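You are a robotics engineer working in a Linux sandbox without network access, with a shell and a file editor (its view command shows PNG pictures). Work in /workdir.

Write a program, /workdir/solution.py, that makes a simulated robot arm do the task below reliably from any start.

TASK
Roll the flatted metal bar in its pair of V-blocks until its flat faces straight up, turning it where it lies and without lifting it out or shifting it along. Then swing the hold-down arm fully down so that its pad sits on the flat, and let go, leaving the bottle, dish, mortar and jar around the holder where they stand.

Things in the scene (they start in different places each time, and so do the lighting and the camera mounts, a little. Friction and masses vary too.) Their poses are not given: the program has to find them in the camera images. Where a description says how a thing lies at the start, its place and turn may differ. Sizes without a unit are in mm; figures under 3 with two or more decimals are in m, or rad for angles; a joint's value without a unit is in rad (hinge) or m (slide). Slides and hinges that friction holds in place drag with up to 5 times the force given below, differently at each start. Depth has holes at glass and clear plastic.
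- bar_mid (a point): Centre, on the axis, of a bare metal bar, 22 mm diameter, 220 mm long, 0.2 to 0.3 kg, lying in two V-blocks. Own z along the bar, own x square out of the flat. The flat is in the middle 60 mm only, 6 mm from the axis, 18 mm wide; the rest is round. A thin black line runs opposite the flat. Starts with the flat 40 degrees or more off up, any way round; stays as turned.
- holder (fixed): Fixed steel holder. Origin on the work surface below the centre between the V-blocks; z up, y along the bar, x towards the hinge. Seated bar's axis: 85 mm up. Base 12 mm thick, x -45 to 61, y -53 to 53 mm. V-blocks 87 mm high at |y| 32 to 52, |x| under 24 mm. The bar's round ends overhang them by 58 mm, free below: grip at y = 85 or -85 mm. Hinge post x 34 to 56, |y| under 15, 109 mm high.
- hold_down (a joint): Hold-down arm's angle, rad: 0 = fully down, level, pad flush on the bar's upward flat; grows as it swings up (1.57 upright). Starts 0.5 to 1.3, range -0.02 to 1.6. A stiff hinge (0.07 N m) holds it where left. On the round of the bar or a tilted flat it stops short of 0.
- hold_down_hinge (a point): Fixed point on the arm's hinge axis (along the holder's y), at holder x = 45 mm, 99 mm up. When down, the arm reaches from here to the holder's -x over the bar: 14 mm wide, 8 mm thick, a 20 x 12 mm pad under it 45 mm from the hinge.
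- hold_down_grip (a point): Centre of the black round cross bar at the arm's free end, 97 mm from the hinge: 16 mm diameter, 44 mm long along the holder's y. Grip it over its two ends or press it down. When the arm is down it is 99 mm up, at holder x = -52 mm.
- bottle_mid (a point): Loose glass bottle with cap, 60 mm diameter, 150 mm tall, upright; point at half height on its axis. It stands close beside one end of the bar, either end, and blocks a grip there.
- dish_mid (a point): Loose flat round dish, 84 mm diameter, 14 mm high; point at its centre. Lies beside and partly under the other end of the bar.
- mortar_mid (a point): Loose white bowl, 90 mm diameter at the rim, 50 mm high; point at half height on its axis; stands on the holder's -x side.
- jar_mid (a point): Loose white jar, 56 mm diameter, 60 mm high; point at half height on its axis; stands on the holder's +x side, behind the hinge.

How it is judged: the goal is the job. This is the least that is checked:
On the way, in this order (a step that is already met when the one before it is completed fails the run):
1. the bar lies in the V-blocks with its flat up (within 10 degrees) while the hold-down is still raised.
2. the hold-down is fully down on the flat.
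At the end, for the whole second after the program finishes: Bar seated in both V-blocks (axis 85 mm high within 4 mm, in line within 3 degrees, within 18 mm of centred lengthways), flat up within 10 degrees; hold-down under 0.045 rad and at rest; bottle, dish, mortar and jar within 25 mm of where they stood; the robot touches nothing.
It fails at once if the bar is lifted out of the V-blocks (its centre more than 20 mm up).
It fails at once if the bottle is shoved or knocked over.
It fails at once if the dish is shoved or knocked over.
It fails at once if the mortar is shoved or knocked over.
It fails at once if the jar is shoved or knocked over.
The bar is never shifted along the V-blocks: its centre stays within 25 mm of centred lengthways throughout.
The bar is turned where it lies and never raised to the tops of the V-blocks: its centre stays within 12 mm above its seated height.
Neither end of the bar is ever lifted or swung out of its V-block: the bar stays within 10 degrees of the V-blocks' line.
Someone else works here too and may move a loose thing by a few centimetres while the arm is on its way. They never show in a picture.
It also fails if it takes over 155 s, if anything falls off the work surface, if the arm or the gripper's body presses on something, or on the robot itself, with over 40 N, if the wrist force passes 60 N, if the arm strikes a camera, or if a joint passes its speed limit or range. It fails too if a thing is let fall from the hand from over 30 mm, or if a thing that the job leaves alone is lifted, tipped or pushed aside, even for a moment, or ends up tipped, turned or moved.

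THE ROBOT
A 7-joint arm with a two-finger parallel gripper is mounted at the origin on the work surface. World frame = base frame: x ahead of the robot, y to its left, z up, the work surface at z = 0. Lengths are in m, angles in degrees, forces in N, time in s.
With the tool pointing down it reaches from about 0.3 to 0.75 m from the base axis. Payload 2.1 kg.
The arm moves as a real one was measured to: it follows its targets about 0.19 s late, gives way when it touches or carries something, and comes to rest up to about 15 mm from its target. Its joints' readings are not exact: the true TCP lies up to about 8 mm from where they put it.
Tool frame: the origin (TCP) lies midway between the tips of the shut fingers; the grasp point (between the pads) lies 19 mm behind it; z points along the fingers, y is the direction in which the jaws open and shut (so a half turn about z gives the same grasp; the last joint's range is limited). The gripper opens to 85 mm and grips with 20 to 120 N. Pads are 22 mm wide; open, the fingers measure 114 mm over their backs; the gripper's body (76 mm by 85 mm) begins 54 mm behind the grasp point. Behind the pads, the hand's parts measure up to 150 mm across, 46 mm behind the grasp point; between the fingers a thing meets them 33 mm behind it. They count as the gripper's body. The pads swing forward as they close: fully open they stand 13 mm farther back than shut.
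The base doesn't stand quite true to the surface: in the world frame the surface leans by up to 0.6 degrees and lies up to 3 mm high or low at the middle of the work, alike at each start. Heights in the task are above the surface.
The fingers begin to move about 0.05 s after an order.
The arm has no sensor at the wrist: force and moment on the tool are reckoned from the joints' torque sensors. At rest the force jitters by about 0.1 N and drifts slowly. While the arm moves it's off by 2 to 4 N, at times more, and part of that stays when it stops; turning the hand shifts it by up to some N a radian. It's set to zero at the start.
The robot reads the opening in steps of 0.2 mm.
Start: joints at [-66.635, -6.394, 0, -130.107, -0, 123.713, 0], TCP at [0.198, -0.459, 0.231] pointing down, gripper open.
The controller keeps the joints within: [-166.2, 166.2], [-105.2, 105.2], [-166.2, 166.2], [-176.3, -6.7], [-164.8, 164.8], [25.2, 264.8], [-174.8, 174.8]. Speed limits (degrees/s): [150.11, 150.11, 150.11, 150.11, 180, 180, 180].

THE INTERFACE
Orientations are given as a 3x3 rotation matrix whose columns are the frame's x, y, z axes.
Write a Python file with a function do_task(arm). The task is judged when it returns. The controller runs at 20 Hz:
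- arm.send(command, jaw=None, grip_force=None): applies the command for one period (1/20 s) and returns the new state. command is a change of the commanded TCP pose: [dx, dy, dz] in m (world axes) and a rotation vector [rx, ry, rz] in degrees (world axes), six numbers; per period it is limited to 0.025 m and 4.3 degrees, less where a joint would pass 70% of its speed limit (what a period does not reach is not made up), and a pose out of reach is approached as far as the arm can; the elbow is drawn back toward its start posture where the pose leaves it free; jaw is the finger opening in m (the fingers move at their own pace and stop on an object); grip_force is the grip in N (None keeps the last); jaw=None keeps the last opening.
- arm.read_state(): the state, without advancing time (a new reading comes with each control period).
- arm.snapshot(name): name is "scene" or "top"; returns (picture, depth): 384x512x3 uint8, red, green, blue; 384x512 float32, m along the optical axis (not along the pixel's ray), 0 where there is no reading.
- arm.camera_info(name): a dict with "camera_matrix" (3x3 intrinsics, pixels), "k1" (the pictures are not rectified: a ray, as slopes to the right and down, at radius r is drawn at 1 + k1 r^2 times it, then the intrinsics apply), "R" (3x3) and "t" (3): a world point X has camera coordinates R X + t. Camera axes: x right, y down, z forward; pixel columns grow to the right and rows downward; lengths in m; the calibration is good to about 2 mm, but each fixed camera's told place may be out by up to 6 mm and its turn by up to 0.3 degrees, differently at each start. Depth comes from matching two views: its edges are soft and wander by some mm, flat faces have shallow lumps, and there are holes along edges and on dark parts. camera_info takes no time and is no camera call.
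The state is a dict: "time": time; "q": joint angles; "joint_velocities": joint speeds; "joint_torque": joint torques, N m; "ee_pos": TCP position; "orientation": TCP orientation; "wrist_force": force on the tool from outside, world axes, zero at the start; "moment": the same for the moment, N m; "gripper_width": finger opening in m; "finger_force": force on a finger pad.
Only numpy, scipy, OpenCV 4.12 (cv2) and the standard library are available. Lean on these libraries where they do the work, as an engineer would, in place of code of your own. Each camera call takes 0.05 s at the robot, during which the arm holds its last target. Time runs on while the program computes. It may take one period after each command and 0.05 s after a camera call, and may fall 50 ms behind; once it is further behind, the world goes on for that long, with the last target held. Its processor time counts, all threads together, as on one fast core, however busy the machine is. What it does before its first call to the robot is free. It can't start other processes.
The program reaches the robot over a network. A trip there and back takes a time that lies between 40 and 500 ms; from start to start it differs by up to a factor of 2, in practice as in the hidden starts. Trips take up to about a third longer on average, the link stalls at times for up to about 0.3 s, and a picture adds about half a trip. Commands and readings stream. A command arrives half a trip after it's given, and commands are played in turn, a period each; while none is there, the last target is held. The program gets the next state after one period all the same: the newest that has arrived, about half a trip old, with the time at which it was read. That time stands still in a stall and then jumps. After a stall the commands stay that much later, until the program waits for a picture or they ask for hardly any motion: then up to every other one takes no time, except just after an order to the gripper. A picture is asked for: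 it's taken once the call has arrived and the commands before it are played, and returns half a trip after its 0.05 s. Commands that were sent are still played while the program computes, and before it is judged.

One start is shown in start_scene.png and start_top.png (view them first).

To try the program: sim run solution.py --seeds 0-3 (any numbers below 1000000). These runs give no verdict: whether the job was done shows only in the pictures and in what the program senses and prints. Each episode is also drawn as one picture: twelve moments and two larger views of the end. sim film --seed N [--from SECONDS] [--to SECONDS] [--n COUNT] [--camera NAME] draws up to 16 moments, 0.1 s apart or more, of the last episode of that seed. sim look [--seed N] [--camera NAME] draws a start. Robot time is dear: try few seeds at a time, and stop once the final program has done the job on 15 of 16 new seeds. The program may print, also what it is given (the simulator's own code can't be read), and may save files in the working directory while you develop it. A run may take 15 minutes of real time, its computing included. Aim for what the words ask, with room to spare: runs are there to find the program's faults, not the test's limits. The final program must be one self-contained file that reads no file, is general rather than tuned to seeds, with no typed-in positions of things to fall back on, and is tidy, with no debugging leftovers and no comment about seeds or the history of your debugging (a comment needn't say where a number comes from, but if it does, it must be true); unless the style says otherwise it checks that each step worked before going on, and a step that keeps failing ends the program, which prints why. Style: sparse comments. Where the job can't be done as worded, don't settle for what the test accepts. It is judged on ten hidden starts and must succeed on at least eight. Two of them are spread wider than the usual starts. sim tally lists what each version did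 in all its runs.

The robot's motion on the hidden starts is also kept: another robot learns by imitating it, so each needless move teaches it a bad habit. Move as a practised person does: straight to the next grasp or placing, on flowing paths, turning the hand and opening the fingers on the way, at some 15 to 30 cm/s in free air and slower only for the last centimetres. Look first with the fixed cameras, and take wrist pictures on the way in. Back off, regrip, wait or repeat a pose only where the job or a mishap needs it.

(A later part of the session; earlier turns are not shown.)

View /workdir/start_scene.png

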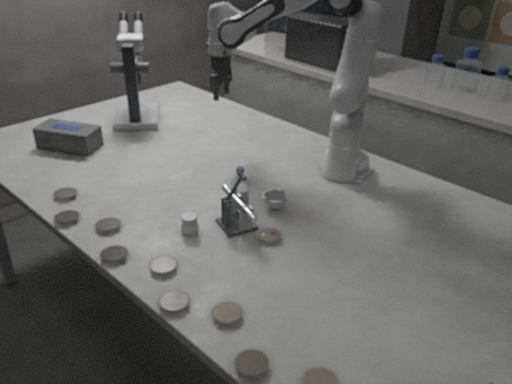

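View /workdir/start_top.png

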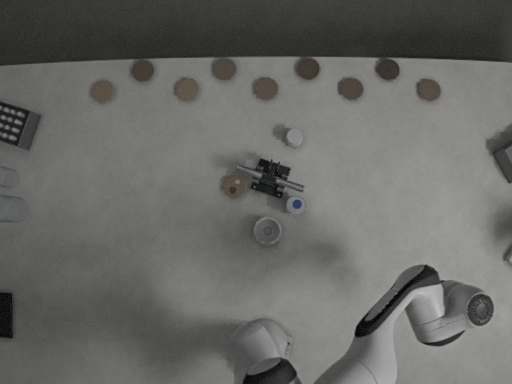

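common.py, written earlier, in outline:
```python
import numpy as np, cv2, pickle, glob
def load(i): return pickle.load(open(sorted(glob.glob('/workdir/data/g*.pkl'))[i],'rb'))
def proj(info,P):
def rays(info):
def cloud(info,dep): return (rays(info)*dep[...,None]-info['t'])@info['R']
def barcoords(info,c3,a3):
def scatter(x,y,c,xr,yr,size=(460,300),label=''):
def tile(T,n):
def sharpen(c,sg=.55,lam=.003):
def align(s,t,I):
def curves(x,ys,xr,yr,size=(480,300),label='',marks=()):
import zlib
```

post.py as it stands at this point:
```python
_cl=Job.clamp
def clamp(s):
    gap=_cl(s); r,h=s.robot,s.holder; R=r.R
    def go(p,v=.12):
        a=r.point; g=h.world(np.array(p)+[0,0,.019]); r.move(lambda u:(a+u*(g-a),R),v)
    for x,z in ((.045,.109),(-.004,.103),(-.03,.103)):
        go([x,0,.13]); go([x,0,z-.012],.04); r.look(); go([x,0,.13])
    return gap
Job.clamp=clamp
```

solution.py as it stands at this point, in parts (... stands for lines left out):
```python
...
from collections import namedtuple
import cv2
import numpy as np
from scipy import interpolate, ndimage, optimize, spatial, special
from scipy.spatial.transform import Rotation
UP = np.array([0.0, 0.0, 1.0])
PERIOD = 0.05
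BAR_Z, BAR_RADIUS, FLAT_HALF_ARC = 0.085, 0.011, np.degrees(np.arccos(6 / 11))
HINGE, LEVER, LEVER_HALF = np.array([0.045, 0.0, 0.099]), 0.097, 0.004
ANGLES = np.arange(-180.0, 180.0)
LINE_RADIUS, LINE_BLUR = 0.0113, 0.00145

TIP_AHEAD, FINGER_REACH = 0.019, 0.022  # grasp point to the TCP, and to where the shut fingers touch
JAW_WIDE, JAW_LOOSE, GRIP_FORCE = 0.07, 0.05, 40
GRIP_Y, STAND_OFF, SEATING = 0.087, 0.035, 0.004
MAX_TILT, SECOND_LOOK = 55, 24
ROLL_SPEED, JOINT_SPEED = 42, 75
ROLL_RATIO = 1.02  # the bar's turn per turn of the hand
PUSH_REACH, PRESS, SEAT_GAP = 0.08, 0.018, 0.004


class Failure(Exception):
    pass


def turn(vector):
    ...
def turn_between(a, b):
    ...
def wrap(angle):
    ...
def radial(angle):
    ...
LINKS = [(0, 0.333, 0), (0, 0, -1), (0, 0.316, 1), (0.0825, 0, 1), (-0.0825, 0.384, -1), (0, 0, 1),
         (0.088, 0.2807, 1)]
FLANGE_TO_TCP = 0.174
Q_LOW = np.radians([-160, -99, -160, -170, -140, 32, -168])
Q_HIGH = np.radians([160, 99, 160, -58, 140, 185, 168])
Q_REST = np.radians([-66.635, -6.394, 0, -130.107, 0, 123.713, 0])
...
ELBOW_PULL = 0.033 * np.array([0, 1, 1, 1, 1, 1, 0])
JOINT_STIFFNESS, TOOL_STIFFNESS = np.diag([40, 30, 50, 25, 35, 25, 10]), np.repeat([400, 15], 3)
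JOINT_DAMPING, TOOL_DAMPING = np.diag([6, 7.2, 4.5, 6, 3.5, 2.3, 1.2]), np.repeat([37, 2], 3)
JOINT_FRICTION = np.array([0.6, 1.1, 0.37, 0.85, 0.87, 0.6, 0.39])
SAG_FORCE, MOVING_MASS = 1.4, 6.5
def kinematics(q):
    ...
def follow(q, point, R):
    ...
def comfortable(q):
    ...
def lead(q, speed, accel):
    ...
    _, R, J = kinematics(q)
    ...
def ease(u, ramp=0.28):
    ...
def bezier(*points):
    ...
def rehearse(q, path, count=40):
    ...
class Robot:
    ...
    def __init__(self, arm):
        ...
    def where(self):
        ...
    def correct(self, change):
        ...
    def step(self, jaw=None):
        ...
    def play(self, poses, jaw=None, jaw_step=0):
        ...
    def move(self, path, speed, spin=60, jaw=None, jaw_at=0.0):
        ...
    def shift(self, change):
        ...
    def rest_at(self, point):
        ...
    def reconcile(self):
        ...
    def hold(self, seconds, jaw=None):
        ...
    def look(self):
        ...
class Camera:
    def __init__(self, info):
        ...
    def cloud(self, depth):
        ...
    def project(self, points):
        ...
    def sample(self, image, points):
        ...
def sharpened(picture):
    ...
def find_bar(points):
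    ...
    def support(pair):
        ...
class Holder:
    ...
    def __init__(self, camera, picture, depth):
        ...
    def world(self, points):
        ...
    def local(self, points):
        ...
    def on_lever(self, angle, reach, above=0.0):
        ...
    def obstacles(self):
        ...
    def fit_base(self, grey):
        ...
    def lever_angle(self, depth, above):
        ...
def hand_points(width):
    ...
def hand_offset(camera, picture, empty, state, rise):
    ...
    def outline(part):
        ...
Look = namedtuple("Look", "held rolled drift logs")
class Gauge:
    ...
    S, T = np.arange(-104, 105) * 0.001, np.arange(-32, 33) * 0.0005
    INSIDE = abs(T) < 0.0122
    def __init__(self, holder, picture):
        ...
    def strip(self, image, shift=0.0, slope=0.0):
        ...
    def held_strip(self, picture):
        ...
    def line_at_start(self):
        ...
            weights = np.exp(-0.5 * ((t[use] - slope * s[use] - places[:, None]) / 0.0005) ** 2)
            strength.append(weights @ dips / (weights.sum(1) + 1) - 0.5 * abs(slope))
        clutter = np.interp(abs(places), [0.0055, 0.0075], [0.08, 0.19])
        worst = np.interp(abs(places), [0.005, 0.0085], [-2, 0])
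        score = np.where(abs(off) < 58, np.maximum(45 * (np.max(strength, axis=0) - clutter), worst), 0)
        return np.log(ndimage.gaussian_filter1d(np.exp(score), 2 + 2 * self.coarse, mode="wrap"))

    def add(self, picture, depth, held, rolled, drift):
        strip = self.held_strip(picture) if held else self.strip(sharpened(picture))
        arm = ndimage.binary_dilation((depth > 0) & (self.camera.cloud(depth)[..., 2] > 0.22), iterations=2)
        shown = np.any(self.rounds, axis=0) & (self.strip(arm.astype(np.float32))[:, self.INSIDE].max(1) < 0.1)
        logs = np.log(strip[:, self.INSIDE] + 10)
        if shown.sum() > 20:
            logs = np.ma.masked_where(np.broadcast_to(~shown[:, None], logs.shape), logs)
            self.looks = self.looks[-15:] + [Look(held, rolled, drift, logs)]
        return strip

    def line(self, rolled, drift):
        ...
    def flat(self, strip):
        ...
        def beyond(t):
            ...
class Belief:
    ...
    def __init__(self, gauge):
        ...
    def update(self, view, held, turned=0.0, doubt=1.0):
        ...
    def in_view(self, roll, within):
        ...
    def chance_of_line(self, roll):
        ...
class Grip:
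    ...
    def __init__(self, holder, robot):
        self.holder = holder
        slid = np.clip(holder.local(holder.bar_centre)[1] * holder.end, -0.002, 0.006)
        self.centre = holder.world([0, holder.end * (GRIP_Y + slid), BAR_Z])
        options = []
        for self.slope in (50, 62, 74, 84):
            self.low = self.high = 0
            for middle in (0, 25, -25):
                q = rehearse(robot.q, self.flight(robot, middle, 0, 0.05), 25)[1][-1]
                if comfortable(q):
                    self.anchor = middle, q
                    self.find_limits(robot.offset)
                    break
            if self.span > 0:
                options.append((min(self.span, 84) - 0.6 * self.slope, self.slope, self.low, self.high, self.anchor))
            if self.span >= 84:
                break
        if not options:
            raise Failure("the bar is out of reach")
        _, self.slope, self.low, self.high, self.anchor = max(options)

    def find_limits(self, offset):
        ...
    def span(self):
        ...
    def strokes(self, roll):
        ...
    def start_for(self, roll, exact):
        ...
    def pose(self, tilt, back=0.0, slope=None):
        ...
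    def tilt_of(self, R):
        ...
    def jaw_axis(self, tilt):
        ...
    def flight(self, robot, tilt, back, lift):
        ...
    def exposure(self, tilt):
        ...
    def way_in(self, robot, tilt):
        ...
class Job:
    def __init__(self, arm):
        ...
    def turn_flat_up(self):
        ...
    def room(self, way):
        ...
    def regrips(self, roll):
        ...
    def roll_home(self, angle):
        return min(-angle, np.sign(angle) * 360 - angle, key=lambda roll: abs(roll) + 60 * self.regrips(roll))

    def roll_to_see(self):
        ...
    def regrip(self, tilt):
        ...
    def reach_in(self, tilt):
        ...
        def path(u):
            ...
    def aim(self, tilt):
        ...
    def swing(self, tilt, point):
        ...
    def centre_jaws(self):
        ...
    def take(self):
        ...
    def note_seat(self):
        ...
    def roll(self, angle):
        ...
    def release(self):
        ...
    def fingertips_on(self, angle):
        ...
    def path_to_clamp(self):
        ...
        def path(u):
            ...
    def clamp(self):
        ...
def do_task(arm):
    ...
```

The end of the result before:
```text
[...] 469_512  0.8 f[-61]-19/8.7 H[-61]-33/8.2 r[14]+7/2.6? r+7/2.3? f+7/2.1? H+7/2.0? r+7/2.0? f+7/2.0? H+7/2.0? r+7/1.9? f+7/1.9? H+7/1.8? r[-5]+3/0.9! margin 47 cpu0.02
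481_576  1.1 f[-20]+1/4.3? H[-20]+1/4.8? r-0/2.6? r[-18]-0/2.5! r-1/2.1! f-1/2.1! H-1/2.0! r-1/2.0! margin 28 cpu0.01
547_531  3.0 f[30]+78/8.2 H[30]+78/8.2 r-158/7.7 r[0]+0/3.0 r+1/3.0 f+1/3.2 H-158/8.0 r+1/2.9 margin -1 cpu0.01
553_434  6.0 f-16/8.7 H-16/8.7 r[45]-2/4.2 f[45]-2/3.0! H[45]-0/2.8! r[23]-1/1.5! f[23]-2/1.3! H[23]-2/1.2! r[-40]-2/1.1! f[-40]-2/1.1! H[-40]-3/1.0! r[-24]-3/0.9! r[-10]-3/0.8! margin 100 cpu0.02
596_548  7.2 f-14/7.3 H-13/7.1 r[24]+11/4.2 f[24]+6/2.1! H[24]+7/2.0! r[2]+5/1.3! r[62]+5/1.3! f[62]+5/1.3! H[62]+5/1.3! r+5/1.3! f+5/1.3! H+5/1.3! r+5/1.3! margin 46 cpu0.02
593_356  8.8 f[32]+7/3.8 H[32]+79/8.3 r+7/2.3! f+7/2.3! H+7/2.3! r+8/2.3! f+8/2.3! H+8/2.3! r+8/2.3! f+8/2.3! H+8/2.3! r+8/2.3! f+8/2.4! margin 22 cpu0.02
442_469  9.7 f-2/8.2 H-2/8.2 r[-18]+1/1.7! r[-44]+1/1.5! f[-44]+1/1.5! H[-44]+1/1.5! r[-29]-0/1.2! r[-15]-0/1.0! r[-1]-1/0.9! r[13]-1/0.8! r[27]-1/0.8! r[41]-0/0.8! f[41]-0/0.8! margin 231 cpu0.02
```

```bash
cd /workdir && python - <<'E'
s=open('solution.py').read()
def rep(a,b):
    global s
    assert s.count(a)==1,(s.count(a),a); s=s.replace(a,b)
rep("""        return min(-angle, np.sign(angle) * 360 - angle, key=lambda roll: abs(roll) + 60 * self.regrips(roll))
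""","""        def effort(roll):
            return abs(roll) + self.regrips(roll) * np.interp(abs(self.grip.start_for(roll, True)), [10, 25], [110, 60])

        return min(-angle, np.sign(angle) * 360 - angle, key=effort)
""")
rep("0.6 * self.slope","0.4 * self.slope")
open('solution.py','w').write(s)
E
sed -i 's/((.045,.109),(-.004,.103),(-.03,.103))/((.045,.109),)/' post.py; rm data/f_*; cat solution.py hx.py post.py full.py > exp.py; for s in 3 105 20 1; do sim run exp.py --seeds $s | grep -v -E "drawn|printed|1 run"; done
```

```text
seed 3: ran (45.1 s, 0.33 s of it while the program computed)
  peaks (forces smoothed over 0.04 s; joint_speed as a share of its limit): {'wrist_N': 15.29, 'joint_speed': 0.5}
    origin [0.547 0.031 0.005] yaw 4 end -1.0 lever 1.08 window 50 -55 48
      0.0    look f -> -78.1 +-8.2 w0.38  coarse 0.25
      8.2 took at 45 seat 0.5 looks 1 offset [-0.4 -6.9  4.9]
      8.2    look H -> -78.1 +-8.2 w0.46  
     12.2    look H -> -160.5 +-4.6 w0.64  
          (rolled -93 to tilt -48) [  3.  -89.1  82.5]
     13.6    look H -> 101.5 +-2.8 w0.24  
          (rolled 15 to tilt -33) [  3.  -86.   82.1]
     17.4    look H -> -169.9 +-2.1 w0.93  
          (rolled 83 to tilt 51) [ -0.7 -87.9  82.4]
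     19.1    look H -> 163.6 +-1.3 w1.00 SURE 
          (rolled -24 to tilt 26) [ -0.4 -89.4  83. ]
     22.7    look H -> 82.3 +-1.2 w1.00 SURE 
          (rolled -80 to tilt -54) [  3.4 -89.2  82.3]
     27.1    look f -> 82.2 +-1.2 w1.00 SURE 
     28.8 took at 41 seat 1.0 looks 2 offset [-1.1 -7.   5.4]
     28.8    look H -> 82.1 +-1.2 w1.00 SURE 
     32.4    look H -> -0.4 +-1.2 w1.00 SURE 
          (rolled -81 to tilt -40) [  1.2 -87.8  84.5]
    Done: flat reckoned at -0.4 degrees, hold-down -0.3 mm from level
    clamp tip [-24.9  -2.2 105.7] F [-4.1 -1.6 14.2]
    clamp tip [ 4.600e+01 -1.000e-01  1.124e+02] F [-4.7 -2.   9.7]
     43.3 maxF 22.4
    f_547_531
seed 105: ran (44.48 s, 0.43 s of it while the program computed)
  peaks (forces smoothed over 0.04 s; joint_speed as a share of its limit): {'wrist_N': 14.27, 'joint_speed': 0.42}
    origin [ 0.6    0.14  -0.007] yaw 0 end 1.0 lever 1.04 window 50 -55 16
      0.0    look f -> -102.1 +-8.2 w0.44  coarse 0.97
     10.2 took at 13 seat 1.2 looks 1 offset [ 6.1 11.3 -6.6]
     10.2    look H -> -128.4 +-3.9 w1.00  
     12.9    look H -> -173.8 +-4.0 w1.00  
          (rolled -44 to tilt -32) [ 2.  89.4 82.4]
     14.6    look H -> -146.0 +-2.4 w1.00 SURE 
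          (rolled 24 to tilt -7) [ 1.8 87.7 82.5]
     16.5    look H -> -119.3 +-2.7 w1.00 SURE 
          (rolled 26 to tilt 19) [ 0.7 88.8 82.8]
     19.9    look f -> -119.5 +-2.2 w1.00 SURE 
     21.6 took at -47 seat 0.9 looks 2 offset [ 5.  11.3 -5.8]
     21.6    look H -> -119.6 +-2.0 w1.00 SURE 
     24.7    look H -> -58.6 +-2.2 w1.00 SURE 
          (rolled 59 to tilt 12) [ 1.4 86.7 85.7]
     27.9    look f -> -58.8 +-2.0 w1.00 SURE 
     29.6 took at -46 seat 0.8 looks 3 offset [ 4.1 11.3 -6. ]
     29.6    look H -> -58.9 +-2.0 w1.00 SURE 
     32.5    look H -> 1.2 +-2.2 w1.00 SURE 
          (rolled 58 to tilt 13) [ 0.8 86.8 85.4]
    Done: flat reckoned at +1.2 degrees, hold-down +0.8 mm from level
    clamp tip [-28.2  -0.7 106.8] F [-7.2 -8.6 14.7]
    clamp tip [ 46.6  -0.2 111.7] F [-6.7 -8.4  9.5]
     42.7 maxF 20.9
    f_600_640
seed 20: ran (40.76 s, 0.32 s of it while the program computed)
  peaks (forces smoothed over 0.04 s; joint_speed as a share of its limit): {'wrist_N': 16.52, 'joint_speed': 0.42}
    origin [ 0.469  0.012 -0.002] yaw 1 end 1.0 lever 0.58 window 50 -55 55
      0.0    look f -> 96.9 +-8.7 w0.40  coarse 0.80
      9.2 took at -35 seat 1.1 looks 1 offset [-5.1 -6.1 -1.6]
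      9.2    look H -> 82.9 +-8.2 w0.39  
     12.8    look H -> -160.1 +-3.5 w0.98  
          (rolled 78 to tilt 44) [ 0.4 86.3 84.6]
     14.6    look H -> 170.0 +-1.1 w1.00 SURE 
          (rolled -24 to tilt 19) [ 1.1 87.2 84.7]
     18.1    look H -> 92.0 +-1.1 w1.00 SURE 
          (rolled -77 to tilt -58) [ 1.6 87.3 83.3]
     22.8    look f -> 91.9 +-1.2 w1.00 SURE 
     24.6 took at 46 seat 0.4 looks 2 offset [-5.8 -6.1 -1.2]
     24.6    look H -> 91.9 +-1.2 w1.00 SURE 
     28.6    look H -> -0.4 +-1.2 w1.00 SURE 
          (rolled -90 to tilt -44) [ 1.3 86.9 85.9]
    Done: flat reckoned at -0.4 degrees, hold-down -1.5 mm from level
    clamp tip [-28.1   0.3 104.5] F [ -4.7 -10.2  11.1]
    clamp tip [ 46.5  -1.6 111.4] F [-5.6 -9.6 12.3]
     38.9 maxF 19.8
    f_469_512
seed 1: ran (39.79 s, 0.38 s of it while the program computed)
  peaks (forces smoothed over 0.04 s; joint_speed as a share of its limit): {'wrist_N': 12.63, 'joint_speed': 0.38}
    origin [0.576 0.194 0.003] yaw 23 end -1.0 lever 1.28 window 50 -55 24
      0.0    look f -> 46.3 +-7.2 w0.39  coarse 0.00
      8.8 took at -26 seat -0.2 looks 1 offset [-7.6  7.2  2.8]
      8.8    look H -> 46.3 +-7.3 w0.45  
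     11.4    look H -> -122.6 +-1.9 w1.00 SURE 
          (rolled 47 to tilt 21) [ -1.  -87.9  82. ]
     14.6    look f -> -122.1 +-1.6 w1.00 SURE 
     16.4 took at -40 seat -0.0 looks 2 offset [-7.6  7.2  3.1]
     16.4    look H -> -122.3 +-1.6 w1.00 SURE 
     19.4    look H -> -60.4 +-1.6 w1.00 SURE 
          (rolled 60 to tilt 20) [ -0.2 -87.5  84.6]
     22.6    look f -> -60.3 +-1.6 w1.00 SURE 
     24.4 took at -39 seat -0.0 looks 3 offset [-7.6  7.2  3.1]
     24.4    look H -> -60.2 +-1.5 w1.00 SURE 
     27.3    look H -> 0.8 +-1.6 w1.00 SURE 
          (rolled 59 to tilt 20) [ -0.1 -87.5  84.8]
    Done: flat reckoned at +0.8 degrees, hold-down -0.8 mm from level
    clamp tip [-25.9  -1.4 105.2] F [-3.5  2.7 13.2]
    clamp tip [ 45.7  -2.1 111.8] F [-3.   0.1  9.9]
     38.0 maxF 14.0
    f_576_694
```

```bash
cd /workdir && python - <<'E'
s=open('solution.py').read()
def rep(a,b):
    global s
    assert s.count(a)==1,(s.count(a),a); s=s.replace(a,b)
rep("0.08, 0.018, 0.004","0.08, 0.018, 0.003")
rep("""    def add(self, picture, depth, held, rolled, drift):
""","""    def add(self, picture, depth, held, rolled, drift):
        \"\"\"Stores a look, less the rows that the arm hides; drift is the variance that rolled has gathered.\"\"\"
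""")
open('solution.py','w').write(s)
E
awk 'length>120{print FILENAME": "FNR}' solution.py; sed -n '/^# -.*reading the bar/,/^# -.*gripping/p' solution.py; sed -n '/^class Job/,/def reach_in/p' solution.py; python - <<'E'
import ast,re
s=open('/workdir/solution.py').read(); t=ast.parse(s)
names={n.id for n in ast.walk(t) if isinstance(n,ast.Name) and isinstance(n.ctx,ast.Store)}|{n.name for n in ast.walk(t) if isinstance(n,(ast.FunctionDef,ast.ClassDef))}|{n.attr for n in ast.walk(t) if isinstance(n,ast.Attribute) and isinstance(n.ctx,ast.Store)}
print('used once:',[n for n in names if len(re.findall(r'\b'+n+r'\b',s))<2], len(s.splitlines()))
E
```

```bash
cd /workdir && sleep 2; sim run solution.py --seeds 200-207 | grep -v -E "drawn|printed"
```

```text
# ---------------------------------------------------------------- reading the bar's roll

Look = namedtuple("Look", "held rolled drift logs")


class Gauge:
    """Log-likelihoods of each angle of the flat, from top pictures.

    In a strip, s runs along the bar and t across it as the camera sees it.
    """

    S, T = np.arange(-104, 105) * 0.001, np.arange(-32, 33) * 0.0005
    INSIDE = abs(T) < 0.0122

    def __init__(self, holder, picture):
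        self.holder, self.camera, self.grey = holder, holder.camera, sharpened(picture)
        self.eye = holder.local(self.camera.origin) - BAR_Z * UP
        self.view = np.degrees(np.arctan2(self.eye[0], self.eye[2]))
        self.first, self.looks = self.strip(self.grey), []
        spans = (-0.103, -0.08), (-0.08, -0.056), (-0.051, -0.033), (0.033, 0.051)
        self.rounds = [(self.S * holder.end > a) & (self.S * holder.end < b) for a, b in spans]

        # A bar that lies along the pixel rows shows the line's place only coarsely.
        rows = np.ptp(self.camera.project(holder.world([[0, -0.1, BAR_Z], [0, 0.1, BAR_Z]]))[:, 1])
        self.coarse = max(1 - rows / 4, 0)

        # The raised hold-down hides part of the flat.
        clear = np.ones(self.first.shape, bool)
        shaft = [(reach, 0.004, 0.007) for reach in np.arange(0.02, LEVER, 0.004)]
        for reach, thick, wide in shaft + [(LEVER, 0.008, 0.022), (0.045, 0.012, 0.01)]:
            p = holder.on_lever(holder.lever, reach) - BAR_Z * UP
            scale = self.eye[2] / (self.eye[2] - p[2])
            x, y, _ = self.eye + scale * (p - self.eye)
            clear &= (abs(self.S - y) > scale * wide + 0.003)[:, None] | (abs(self.T - x) > scale * thick + 0.004)
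        slid = holder.local(holder.bar_centre)[1]
        self.halves = [clear & (abs(self.S - slid - side * 0.0135) < 0.0125)[:, None] for side in (1, -1)]

    def strip(self, image, shift=0.0, slope=0.0):
        t = (self.T + shift + slope * self.S[:, None])[..., None]
        return self.camera.sample(image, self.holder.world(
            t * radial(self.view + 90) + self.S[:, None, None] * [0, 1, 0] + BAR_Z * UP)).clip(0)

    def held_strip(self, picture):
        """The held bar lies a little askew; its strip is lined up with the first one."""
        grey, shifts, slopes = sharpened(picture), np.linspace(-0.0045, 0.0045, 91), np.linspace(-0.04, 0.04, 41)
        strip, inside, cost = self.strip(grey), abs(self.T) < 0.0132, 0
        for rows in self.rounds:
            profiles = np.log(np.array([self.first[rows].mean(0), strip[rows].mean(0)]) + 10)
            old, new = ndimage.gaussian_filter1d(profiles, 1.6, order=1)
            miss = np.interp(self.T[inside] + shifts[:, None], self.T, new) - old[inside]
            misfit = np.log(miss ** 2 + 0.01 ** 2).mean(1)
            cost = cost + np.interp(shifts[:, None] + slopes * self.S[rows].mean(), shifts, misfit)
        i, j = np.unravel_index(cost.argmin(), cost.shape)
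        return self.strip(grey, shifts[i], slopes[j])

    def line_at_start(self):
        """The black line makes pixels darker than both their neighbours across the bar."""
        eye, rays = self.eye, self.camera.rays @ self.holder.frame
        level = np.hypot(rays[..., 0], rays[..., 2])
        s = eye[1] - rays[..., 1] * (eye[0] * rays[..., 0] + eye[2] * rays[..., 2]) / level ** 2
        t = (eye[2] * rays[..., 0] - eye[0] * rays[..., 2]) / level
        use = (abs(t) < 0.016) & (abs(s) < 0.1) & (abs(s) > 0.033)
        beside = np.minimum(np.roll(self.grey, 1, 0), np.roll(self.grey, -1, 0))[use]
        dips = np.clip(1 - self.grey[use] / np.maximum(beside, 1), -0.1, 0.5)
        off = wrap(ANGLES + 180 - self.view)
        places, strength = LINE_RADIUS * np.sin(np.radians(off)), []
        for slope in np.linspace(-0.008, 0.008, 9):
            weights = np.exp(-0.5 * ((t[use] - slope * s[use] - places[:, None]) / 0.0005) ** 2)
            strength.append(weights @ dips / (weights.sum(1) + 1) - 0.5 * abs(slope))
        clutter = np.interp(abs(places), [0.0055, 0.0075], [0.08, 0.19])
        worst = np.interp(abs(places), [0.005, 0.0085], [-2, 0])
        score = np.where(abs(off) < 58, np.maximum(45 * (np.max(strength, axis=0) - clutter), worst), 0)
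        return np.log(ndimage.gaussian_filter1d(np.exp(score), 2 + 2 * self.coarse, mode="wrap"))

    def add(self, picture, depth, held, rolled, drift):
        """Stores a look, less the rows that the arm hides; drift is the variance that rolled has gathered."""
        strip = self.held_strip(picture) if held else self.strip(sharpened(picture))
        arm = ndimage.binary_dilation((depth > 0) & (self.camera.cloud(depth)[..., 2] > 0.22), iterations=2)
        shown = np.any(self.rounds, axis=0) & (self.strip(arm.astype(np.float32))[:, self.INSIDE].max(1) < 0.1)
        logs = np.log(strip[:, self.INSIDE] + 10)
        if shown.sum() > 20:
            logs = np.ma.masked_where(np.broadcast_to(~shown[:, None], logs.shape), logs)
            self.looks = self.looks[-15:] + [Look(held, rolled, drift, logs)]
        return strip

    def line(self, rolled, drift):
        """Fits all looks at once: highlights and rims are the same in each, while the line is a dip that moves."""
        held, turns, drifts, logs = zip(*self.looks)
        t, count, plain = self.T[self.INSIDE], len(logs), np.ma.array(logs).mean(0)
        changes = np.array([(log - plain).mean(0) for log in logs])

        # Shading varies between pictures, and edges that are not quite lined up leave a trace.
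        steep = np.sqrt((np.gradient(np.ma.compress_rows(plain), t, axis=1) ** 2).mean(0))
        trace = ndimage.gaussian_filter1d(steep, 2) * (0.0003 + 0.0009 * self.coarse)
        noise = sum(np.outer(size, size) * np.exp(-0.5 * ((t - t[:, None]) / length) ** 2) for size, length in
                    ((0.1, 1), (0.05, 0.003), (trace, 0.002), (0.018, 0.0012), (0.012, 0.0001)))
        whiten = np.linalg.inv(np.linalg.cholesky(noise)).T

        # Each look's dip may differ from the expected one in depth and in place.
        off = wrap(ANGLES[:, None] + turns - rolled + 180 - self.view)
        depth = np.interp(abs(off), [0, 35, 55, 85], [0.4, 0.3, 0.18, 0])
        across = (t - LINE_RADIUS * np.sin(np.radians(off))[..., None]) / LINE_BLUR
        dips = -np.exp(-across ** 2 / 2) * (abs(off) < 90)[..., None]
        shapes = np.hstack([dips, depth[..., None] * dips * across / LINE_BLUR]) @ whiten
        pace, since = np.radians(LINE_RADIUS * np.cos(np.radians(off))), drift - np.array(drifts)
        doubt = np.zeros((len(ANGLES), 2 * count, 2 * count))
        doubt[:, :count, :count] = np.eye(count) * (0.3 * depth + 0.25 * self.coarse)[..., None] ** 2
        doubt[:, count:, count:] = (pace[:, :, None] * pace[:, None] * np.minimum.outer(since, since) + 0.0003 ** 2
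                                    + np.diag(0.00035 + 0.0006 * self.coarse * np.array(held)) ** 2)

        gram = shapes @ shapes.transpose(0, 2, 1) * np.tile(np.eye(count) - 1 / count, (2, 2))
        match = (shapes * np.tile(changes @ whiten, (2, 1))).sum(-1)
        miss, system = match - (gram[..., :count] * depth[:, None]).sum(-1), np.eye(2 * count) + doubt @ gram
        gained = (miss * np.linalg.solve(system, doubt @ miss[..., None])[..., 0]).sum(1)
        return (((match + miss)[:, :count] * depth).sum(1) + gained - np.linalg.slogdet(system)[1]) / 2

    def flat(self, strip):
        """Fits the middle's profile as the round part's with an evenly lit band cut into it."""
        def beyond(t):
            return special.ndtr((self.T - t) / 0.0013)

        off, score = wrap(ANGLES - self.view)[:, None], 0
        ends = BAR_RADIUS * np.sin(np.radians(np.clip(off + [-FLAT_HALF_ARC, FLAT_HALF_ARC], -90, 90)))
        band, left, right = beyond(ends[:, :1]) - beyond(ends[:, 1:]), 1 - beyond(-BAR_RADIUS), beyond(BAR_RADIUS)
        rest = np.clip(1 - band - left - right, 0, 1)
        for side, half in zip((1, -1), self.halves):
            count, round_ = half.sum(0), strip[abs(self.S - side * 0.043) < 0.008].mean(0)
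            level = round_[abs(self.T) < 0.009].mean()
            middle = (strip * half).sum(0) / np.maximum(count, 1) / level
            beside = middle[(abs(self.T) > 0.013) & (count > 1)]
            ground = np.median(beside) if len(beside) else 0.5
            tone = np.interp(abs(off), [30, 60, 85], [1.0, 0.8, ground])
            basis = np.stack(np.broadcast_arrays(rest * (round_ / level - 1), rest, band, left, right), axis=-1)
            guess = np.hstack(np.broadcast_arrays(0.9, 0.95, tone, ground, ground))
            doubt = np.hstack(np.broadcast_arrays(0.35, 0.12, np.interp(abs(off), [30, 85], [0.35, 0.12]), 0.15, 0.15))
            weight = 8 * np.minimum(count, 10) * (abs(self.T) < 0.0145)
            miss = middle - np.einsum("atk,ak->at", basis, guess)
            basis = basis * doubt[:, None]
            pull = np.einsum("atk,t,at->ak", basis, weight, miss)
            normal = (basis.transpose(0, 2, 1) * weight) @ basis + np.eye(5)
            cost = miss ** 2 @ weight - (pull * np.linalg.solve(normal, pull[..., None])[..., 0]).sum(1)
            score = score - (cost / max(1, cost.min() / 10) + np.linalg.slogdet(normal)[1]) / 2
        return score - score.max()


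class Belief:
    """Probability of each angle of the flat. The line fixes it; the flat's own look is only a rough guide."""

    def __init__(self, gauge):
        self.gauge, self.rolled, self.drift, self.sure = gauge, 0.0, 0.0, False
        self.rough = special.expit((abs(ANGLES) - 35) / 2) * np.exp(gauge.line_at_start())

    def update(self, view, held, turned=0.0, doubt=1.0):
        """Takes in a picture; since the last one the bar has turned by so much, give or take the doubt."""
        self.rolled, self.drift = self.rolled + turned, self.drift + doubt ** 2
        strip = self.gauge.add(*view, held, self.rolled, self.drift)
        rough = np.interp(ANGLES - turned, ANGLES, self.rough, period=360)
        self.rough = ndimage.gaussian_filter1d(rough, doubt, mode="wrap")
        if not self.sure and (turned or len(self.gauge.looks) == 1):
            flat = ndimage.gaussian_filter1d(np.exp(self.gauge.flat(strip) / 2), 12, mode="wrap")
            self.rough *= flat / flat.max() + 0.15
        p = special.softmax(np.log(self.rough + 1e-30) + self.gauge.line(self.rolled, self.drift))

        peak = ANGLES[ndimage.gaussian_filter1d(p, 4, mode="wrap").argmax()]
        off = wrap(ANGLES - peak)
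        near = p * (abs(off) <= 15)
        self.p, self.weight, mean = p, near.sum(), near @ off / near.sum()
        self.angle, self.spread = wrap(peak + mean), np.sqrt(near @ (off - mean) ** 2 / self.weight)
        sightings = {look.rolled for look in self.gauge.looks if self.in_view(look.rolled - self.rolled, 48)}
        settled = self.weight > 0.98 and self.spread < 3 and len(sightings) > (self.gauge.coarse > 0.3)
        self.sure = settled or self.sure and self.weight > 0.9

    def in_view(self, roll, within):
        return abs(wrap(self.angle + roll + 180 - self.gauge.view)) < within

    def chance_of_line(self, roll):
        return self.p @ np.interp(abs(wrap(ANGLES + roll + 180 - self.gauge.view)), [15, 40, 65], [1, 0.85, 0])


# ---------------------------------------------------------------- gripping and rolling
class Job:
    def __init__(self, arm):
        self.robot, self.camera = Robot(arm), Camera(arm.camera_info("top"))
        self.empty, depth = arm.snapshot("top")
        self.holder = Holder(self.camera, self.empty, depth)
        self.grip, self.belief = Grip(self.holder, self.robot), Belief(Gauge(self.holder, self.empty))
        self.belief.update((self.empty, depth), held=False)
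        self.held, self.seats = False, []
        self.tilt = self.true_tilt = 0.0

    def turn_flat_up(self):
        """Only the line tells the angle well, so the bar is first rolled until that has been seen."""
        belief = self.belief
        while self.robot.state["time"] < 125:
            if belief.sure and abs(belief.angle) < 3:
                return self.release()
            glimpsed = belief.in_view(0, 40) and belief.weight > (0.9 if belief.rolled else 0.4)
            home = belief.sure or glimpsed
            want = self.roll_home(belief.angle) if home else self.roll_to_see()
            count, way = self.regrips(want), np.sign(want)
            if self.held and count < self.grip.strokes(want):
                share = max(abs(want) / (count + 1), abs(want) - count * self.grip.span)
                if glimpsed and not belief.sure:
                    share = SECOND_LOOK
                self.roll(way * min(share / ROLL_RATIO, self.room(way)))
            else:
                self.regrip(self.grip.start_for(want, home))
        raise Failure("out of time" if belief.sure else "could not make out which way the flat faces")

    def room(self, way):
        return (self.grip.high - self.tilt if way > 0 else self.tilt - self.grip.low) + 2 if self.held else 0

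    def regrips(self, roll):
        return self.grip.strokes(max(abs(roll) - self.room(roll), 0))

    def roll_home(self, angle):
        def effort(roll):
            return abs(roll) + self.regrips(roll) * np.interp(abs(self.grip.start_for(roll, True)), [10, 25], [110, 60])

        return min(-angle, np.sign(angle) * 360 - angle, key=effort)

    def roll_to_see(self):
        """The roll that best brings the line into view for its effort."""
        return max(np.r_[-180:-10:5, 15:185:5], key=lambda roll: self.belief.chance_of_line(roll)
                   * np.exp(-abs(roll) / 300 - 0.3 * self.regrips(roll)))

    def regrip(self, tilt):
        if self.held:
            self.release()
            self.swing(tilt, self.aim(tilt))
            self.belief.update(self.centre_jaws(), held=False, doubt=1.5)
        else:
            self.reach_in(tilt)
            self.centre_jaws()
        self.belief.update(self.take(), held=True, doubt=np.interp(abs(self.tilt), [10, 35], [3, 1.5]))

    def reach_in(self, tilt):
used once: ['do_task'] 868
```

```text
seed 200: ran (39.71 s, 0.18 s of it while the program computed)
  peaks (forces smoothed over 0.04 s; joint_speed as a share of its limit): {'wrist_N': 12.6, 'joint_speed': 0.49}
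    Done: flat reckoned at -0.7 degrees, hold-down -1.9 mm from level
seed 201: ran (36.18 s, 0.14 s of it while the program computed)
  peaks (forces smoothed over 0.04 s; joint_speed as a share of its limit): {'wrist_N': 16.45, 'joint_speed': 0.42}
    Done: flat reckoned at +0.9 degrees, hold-down -0.1 mm from level
seed 202: ran (34.59 s, 0.15 s of it while the program computed)
  peaks (forces smoothed over 0.04 s; joint_speed as a share of its limit): {'wrist_N': 17.03, 'joint_speed': 0.43}
    Done: flat reckoned at +0.8 degrees, hold-down -0.6 mm from level
seed 203: ran (34.72 s, 0.12 s of it while the program computed)
  peaks (forces smoothed over 0.04 s; joint_speed as a share of its limit): {'wrist_N': 14.32, 'joint_speed': 0.43}
    Done: flat reckoned at -0.5 degrees, hold-down -0.7 mm from level
seed 204: ran (34.08 s, 0.09 s of it while the program computed)
  peaks (forces smoothed over 0.04 s; joint_speed as a share of its limit): {'wrist_N': 14.24, 'joint_speed': 0.46}
    Done: flat reckoned at -0.9 degrees, hold-down +0.1 mm from level
seed 205: ran (26.8 s, 0.2 s of it while the program computed)
  peaks (forces smoothed over 0.04 s; joint_speed as a share of its limit): {'wrist_N': 14.35, 'joint_speed': 0.43}
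    Done: flat reckoned at +1.2 degrees, hold-down -0.5 mm from level
seed 206: ran (35.31 s, 0.19 s of it while the program computed)
  peaks (forces smoothed over 0.04 s; joint_speed as a share of its limit): {'wrist_N': 15.67, 'joint_speed': 0.45}
    Done: flat reckoned at +0.7 degrees, hold-down -0.6 mm from level
seed 207: ran (37.13 s, 0.17 s of it while the program computed)
  peaks (forces smoothed over 0.04 s; joint_speed as a share of its limit): {'wrist_N': 14.21, 'joint_speed': 0.44}
    Done: flat reckoned at +1.0 degrees, hold-down -0.4 mm from level
8 run
```

```bash
cd /workdir && sim run solution.py --seeds 208-215 | grep -v -E "printed"
```

```bash
cd /workdir && cat > clr.py <<'E'
import glob; from common import rd; from solution import *
for f in sorted(glob.glob('data/f_*.z')+glob.glob('old2/f_*.z')):
    d=rd(f); cam=Camera(d['top_info']); p=d['pics'][0]; h=Holder(cam,p['im'],p['dep']); L=h.local(cam.cloud(p['dep']))[p['dep']>0]
    def blob(x0,x1): m=(L[:,0]>x0)&(L[:,0]<x1)&(abs(L[:,1])<.07+.05*(x0>0))&(L[:,2]>.035)&(L[:,2]<.07); return np.percentile(L[m,:2],[3,97],axis=0).mean(0)
    mo,ja=blob(-.26,-.095),blob(.085,.22); H={}; P=[]
    for l in d['log'][::2]:
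        w=round(l['gripper_width'],2)
        if w not in H: H[w]=hand_points(max(w,0))[::25]
        P.append(h.local(l['ee_pos']+l['trim']+H[w]@l['orientation'].T))
    P=np.vstack(P); cyl=lambda c,r,z:np.hypot(np.maximum(np.linalg.norm(P[:,:2]-c,axis=1)-r,0),np.maximum(P[:,2]-z,0)).min()*1e3
    print(f[-9:-2],'mortar',(mo*1e3).round(),'%.0f'%cyl(mo,.045,.05),'jar',(ja*1e3).round(),'%.0f'%cyl(ja,.028,.06),'bottle %.0f'%cyl(h.bottle[:2],.03,.15),'lowest %.0f'%(P[:,2].min()*1e3))
E
python clr.py
```

```text
seed 208: ran (41.53 s, 0.15 s of it while the program computed)
  peaks (forces smoothed over 0.04 s; joint_speed as a share of its limit): {'wrist_N': 14.88, 'joint_speed': 0.48}
    Done: flat reckoned at +0.9 degrees, hold-down -1.0 mm from level
seed 209: ran (32.28 s, 0.12 s of it while the program computed)
  peaks (forces smoothed over 0.04 s; joint_speed as a share of its limit): {'wrist_N': 16.84, 'joint_speed': 0.44}
    Done: flat reckoned at +1.2 degrees, hold-down +0.7 mm from level
seed 210: ran (33.47 s, 0.15 s of it while the program computed)
  peaks (forces smoothed over 0.04 s; joint_speed as a share of its limit): {'wrist_N': 16.69, 'joint_speed': 0.52}
    Done: flat reckoned at +0.6 degrees, hold-down +0.1 mm from level
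seed 211: ran (41.06 s, 0.17 s of it while the program computed)
  peaks (forces smoothed over 0.04 s; joint_speed as a share of its limit): {'wrist_N': 11.89, 'joint_speed': 0.45}
    Done: flat reckoned at -0.6 degrees, hold-down -0.6 mm from level
seed 212: ran (38.98 s, 0.13 s of it while the program computed)
  peaks (forces smoothed over 0.04 s; joint_speed as a share of its limit): {'wrist_N': 14.8, 'joint_speed': 0.45}
    Done: flat reckoned at +0.9 degrees, hold-down -0.5 mm from level
seed 213: ran (39.88 s, 0.17 s of it while the program computed)
  peaks (forces smoothed over 0.04 s; joint_speed as a share of its limit): {'wrist_N': 14.93, 'joint_speed': 0.42}
    Done: flat reckoned at +1.3 degrees, hold-down -1.0 mm from level
seed 214: ran (39.6 s, 0.12 s of it while the program computed)
  peaks (forces smoothed over 0.04 s; joint_speed as a share of its limit): {'wrist_N': 11.17, 'joint_speed': 0.52}
    Done: flat reckoned at -0.0 degrees, hold-down -0.4 mm from level
seed 215: ran (38.29 s, 0.14 s of it while the program computed)
  peaks (forces smoothed over 0.04 s; joint_speed as a share of its limit): {'wrist_N': 10.58, 'joint_speed': 0.5}
    Done: flat reckoned at +0.2 degrees, hold-down -0.2 mm from level
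seed 208 drawn, picture: /workdir/pics/film_78_208.png
seed 209 drawn, picture: /workdir/pics/film_78_209.png
seed 210 drawn, picture: /workdir/pics/film_78_210.png
seed 211 drawn, picture: /workdir/pics/film_78_211.png
seed 212 drawn, picture: /workdir/pics/film_78_212.png
seed 213 drawn, picture: /workdir/pics/film_78_213.png
seed 214 drawn, picture: /workdir/pics/film_78_214.png
seed 215 drawn, picture: /workdir/pics/film_78_215.png
8 run
```

```text
469_512 mortar [-159.    3.] 94 jar [140.  -3.] 78 bottle 61 lowest 44
547_531 mortar [-150.  -20.] 78 jar [141.  -4.] 79 bottle 59 lowest 46
576_694 mortar [-164.   -2.] 102 jar [148.   3.] 85 bottle 59 lowest 50
600_640 mortar [-159.   31.] 79 jar [121.  26.] 68 bottle 56 lowest 49
440_645 mortar [-152.   36.] 73 jar [155.  17.] 95 bottle 55 lowest 49
466_525 mortar [-152.   -6.] 91 jar [147. -18.] 89 bottle 62 lowest 47
466_694 mortar [-171.   27.] 126 jar [137.  -4.] 94 bottle 139 lowest 49
469_512 mortar [-159.    3.] 96 jar [140.  -3.] 99 bottle 99 lowest 44
481_498 mortar [-168.   17.] 95 jar [129.  57.] 54 bottle 61 lowest 49
485_653 mortar [-155.   38.] 73 jar [160. -54.] 147 bottle 60 lowest 52
517_651 mortar [-160.   28.] 120 jar [114. -16.] 74 bottle 143 lowest 48
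543_530 mortar [-152.    6.] 91 jar [111. -40.] 53 bottle 60 lowest 51
556_464 mortar [-156.   -4.] 97 jar [132.  30.] 74 bottle 126 lowest 44
576_694 mortar [-164.   -2.] 102 jar [148.   3.] 111 bottle 59 lowest 50
593_356 mortar [-161.    6.] 105 jar [150. -13.] 104 bottle 149 lowest 52
596_548 mortar [-164.    8.] 96 jar [130.  30.] 74 bottle 144 lowest 48
```

```bash
cd /workdir && python - <<'E'
import cv2,glob,numpy as np; from common import tile
T=[]
for s in range(200,216):
    im=cv2.imread(sorted(glob.glob('pics/film_*_%d.png'%s))[-1]); a=cv2.resize(im[0:225,0:300],(600,450),interpolation=cv2.INTER_CUBIC)[170:370,190:430]; b=im[675:1125,600:1200][170:370,190:430].copy()
    o=np.hstack([a,b]); cv2.putText(o,str(s),(3,14),0,.5,(0,255,255)); T.append(o)
cv2.imwrite('z.png',tile(T,4))
E
sim tally | tail -8; grep -n -i -E "seed|debug|TODO|open\(" solution.py
```

View /workdir/z.png

```text
version 15, exp.py: 6 runs, on seeds 0-1,12-15; peak wrist force 17 N, highest fall 0 mm, largest shift of a thing to be left alone 0 mm
version 16, exp.py: 6 runs, on seeds 16-21; peak wrist force 9 N, highest fall 0 mm, largest shift of a thing to be left alone 0 mm
version 17, exp.py: 4 runs, on seeds 22-25; peak wrist force 8 N, highest fall 0 mm, largest shift of a thing to be left alone 0 mm
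version 18, exp.py: 2 runs, on seeds 23-24; peak wrist force 16 N, highest fall 0 mm, largest shift of a thing to be left alone 0 mm
version 19, solution.py: 8 runs, on seeds 100-107; peak wrist force 17 N, highest fall 0 mm, largest shift of a thing to be left alone 0 mm
version 20, exp.py: 1 runs, on seeds 105; peak wrist force 15 N, highest fall 0 mm, largest shift of a thing to be left alone 0 mm
version 21, exp.py: 4 runs, on seeds 1,3,20,105; peak wrist force 16 N, highest fall 0 mm, largest shift of a thing to be left alone 0 mm
version 22, solution.py as it stands: 16 runs, on seeds 200-215; peak wrist force 17 N, highest fall 0 mm, largest shift of a thing to be left alone 0 mm
```

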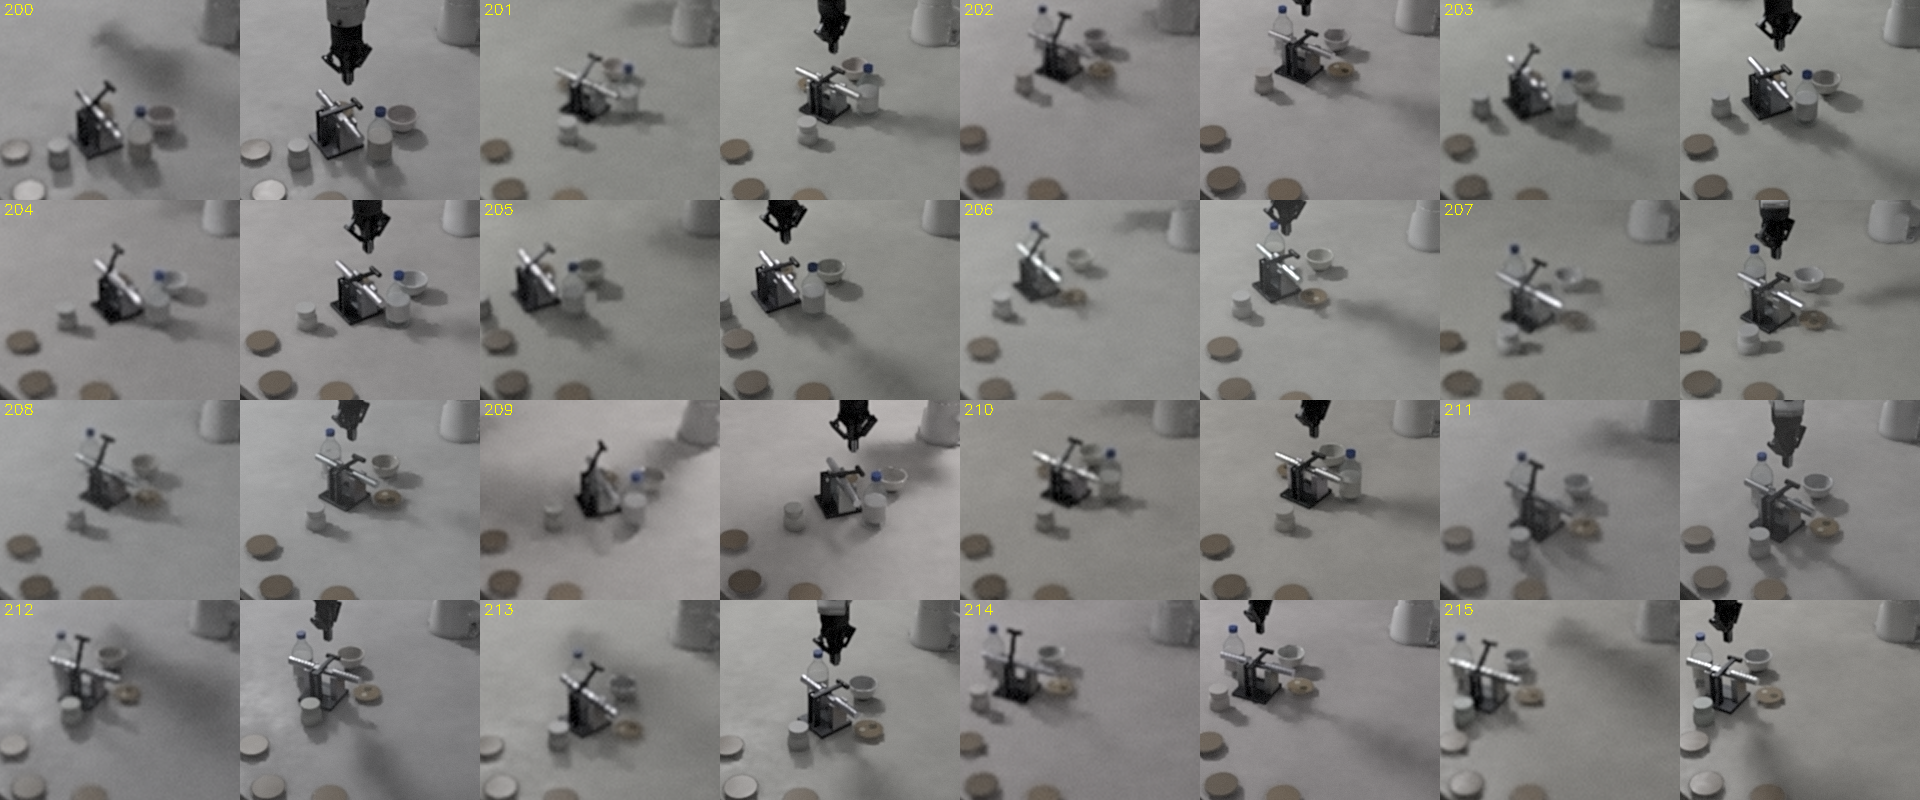

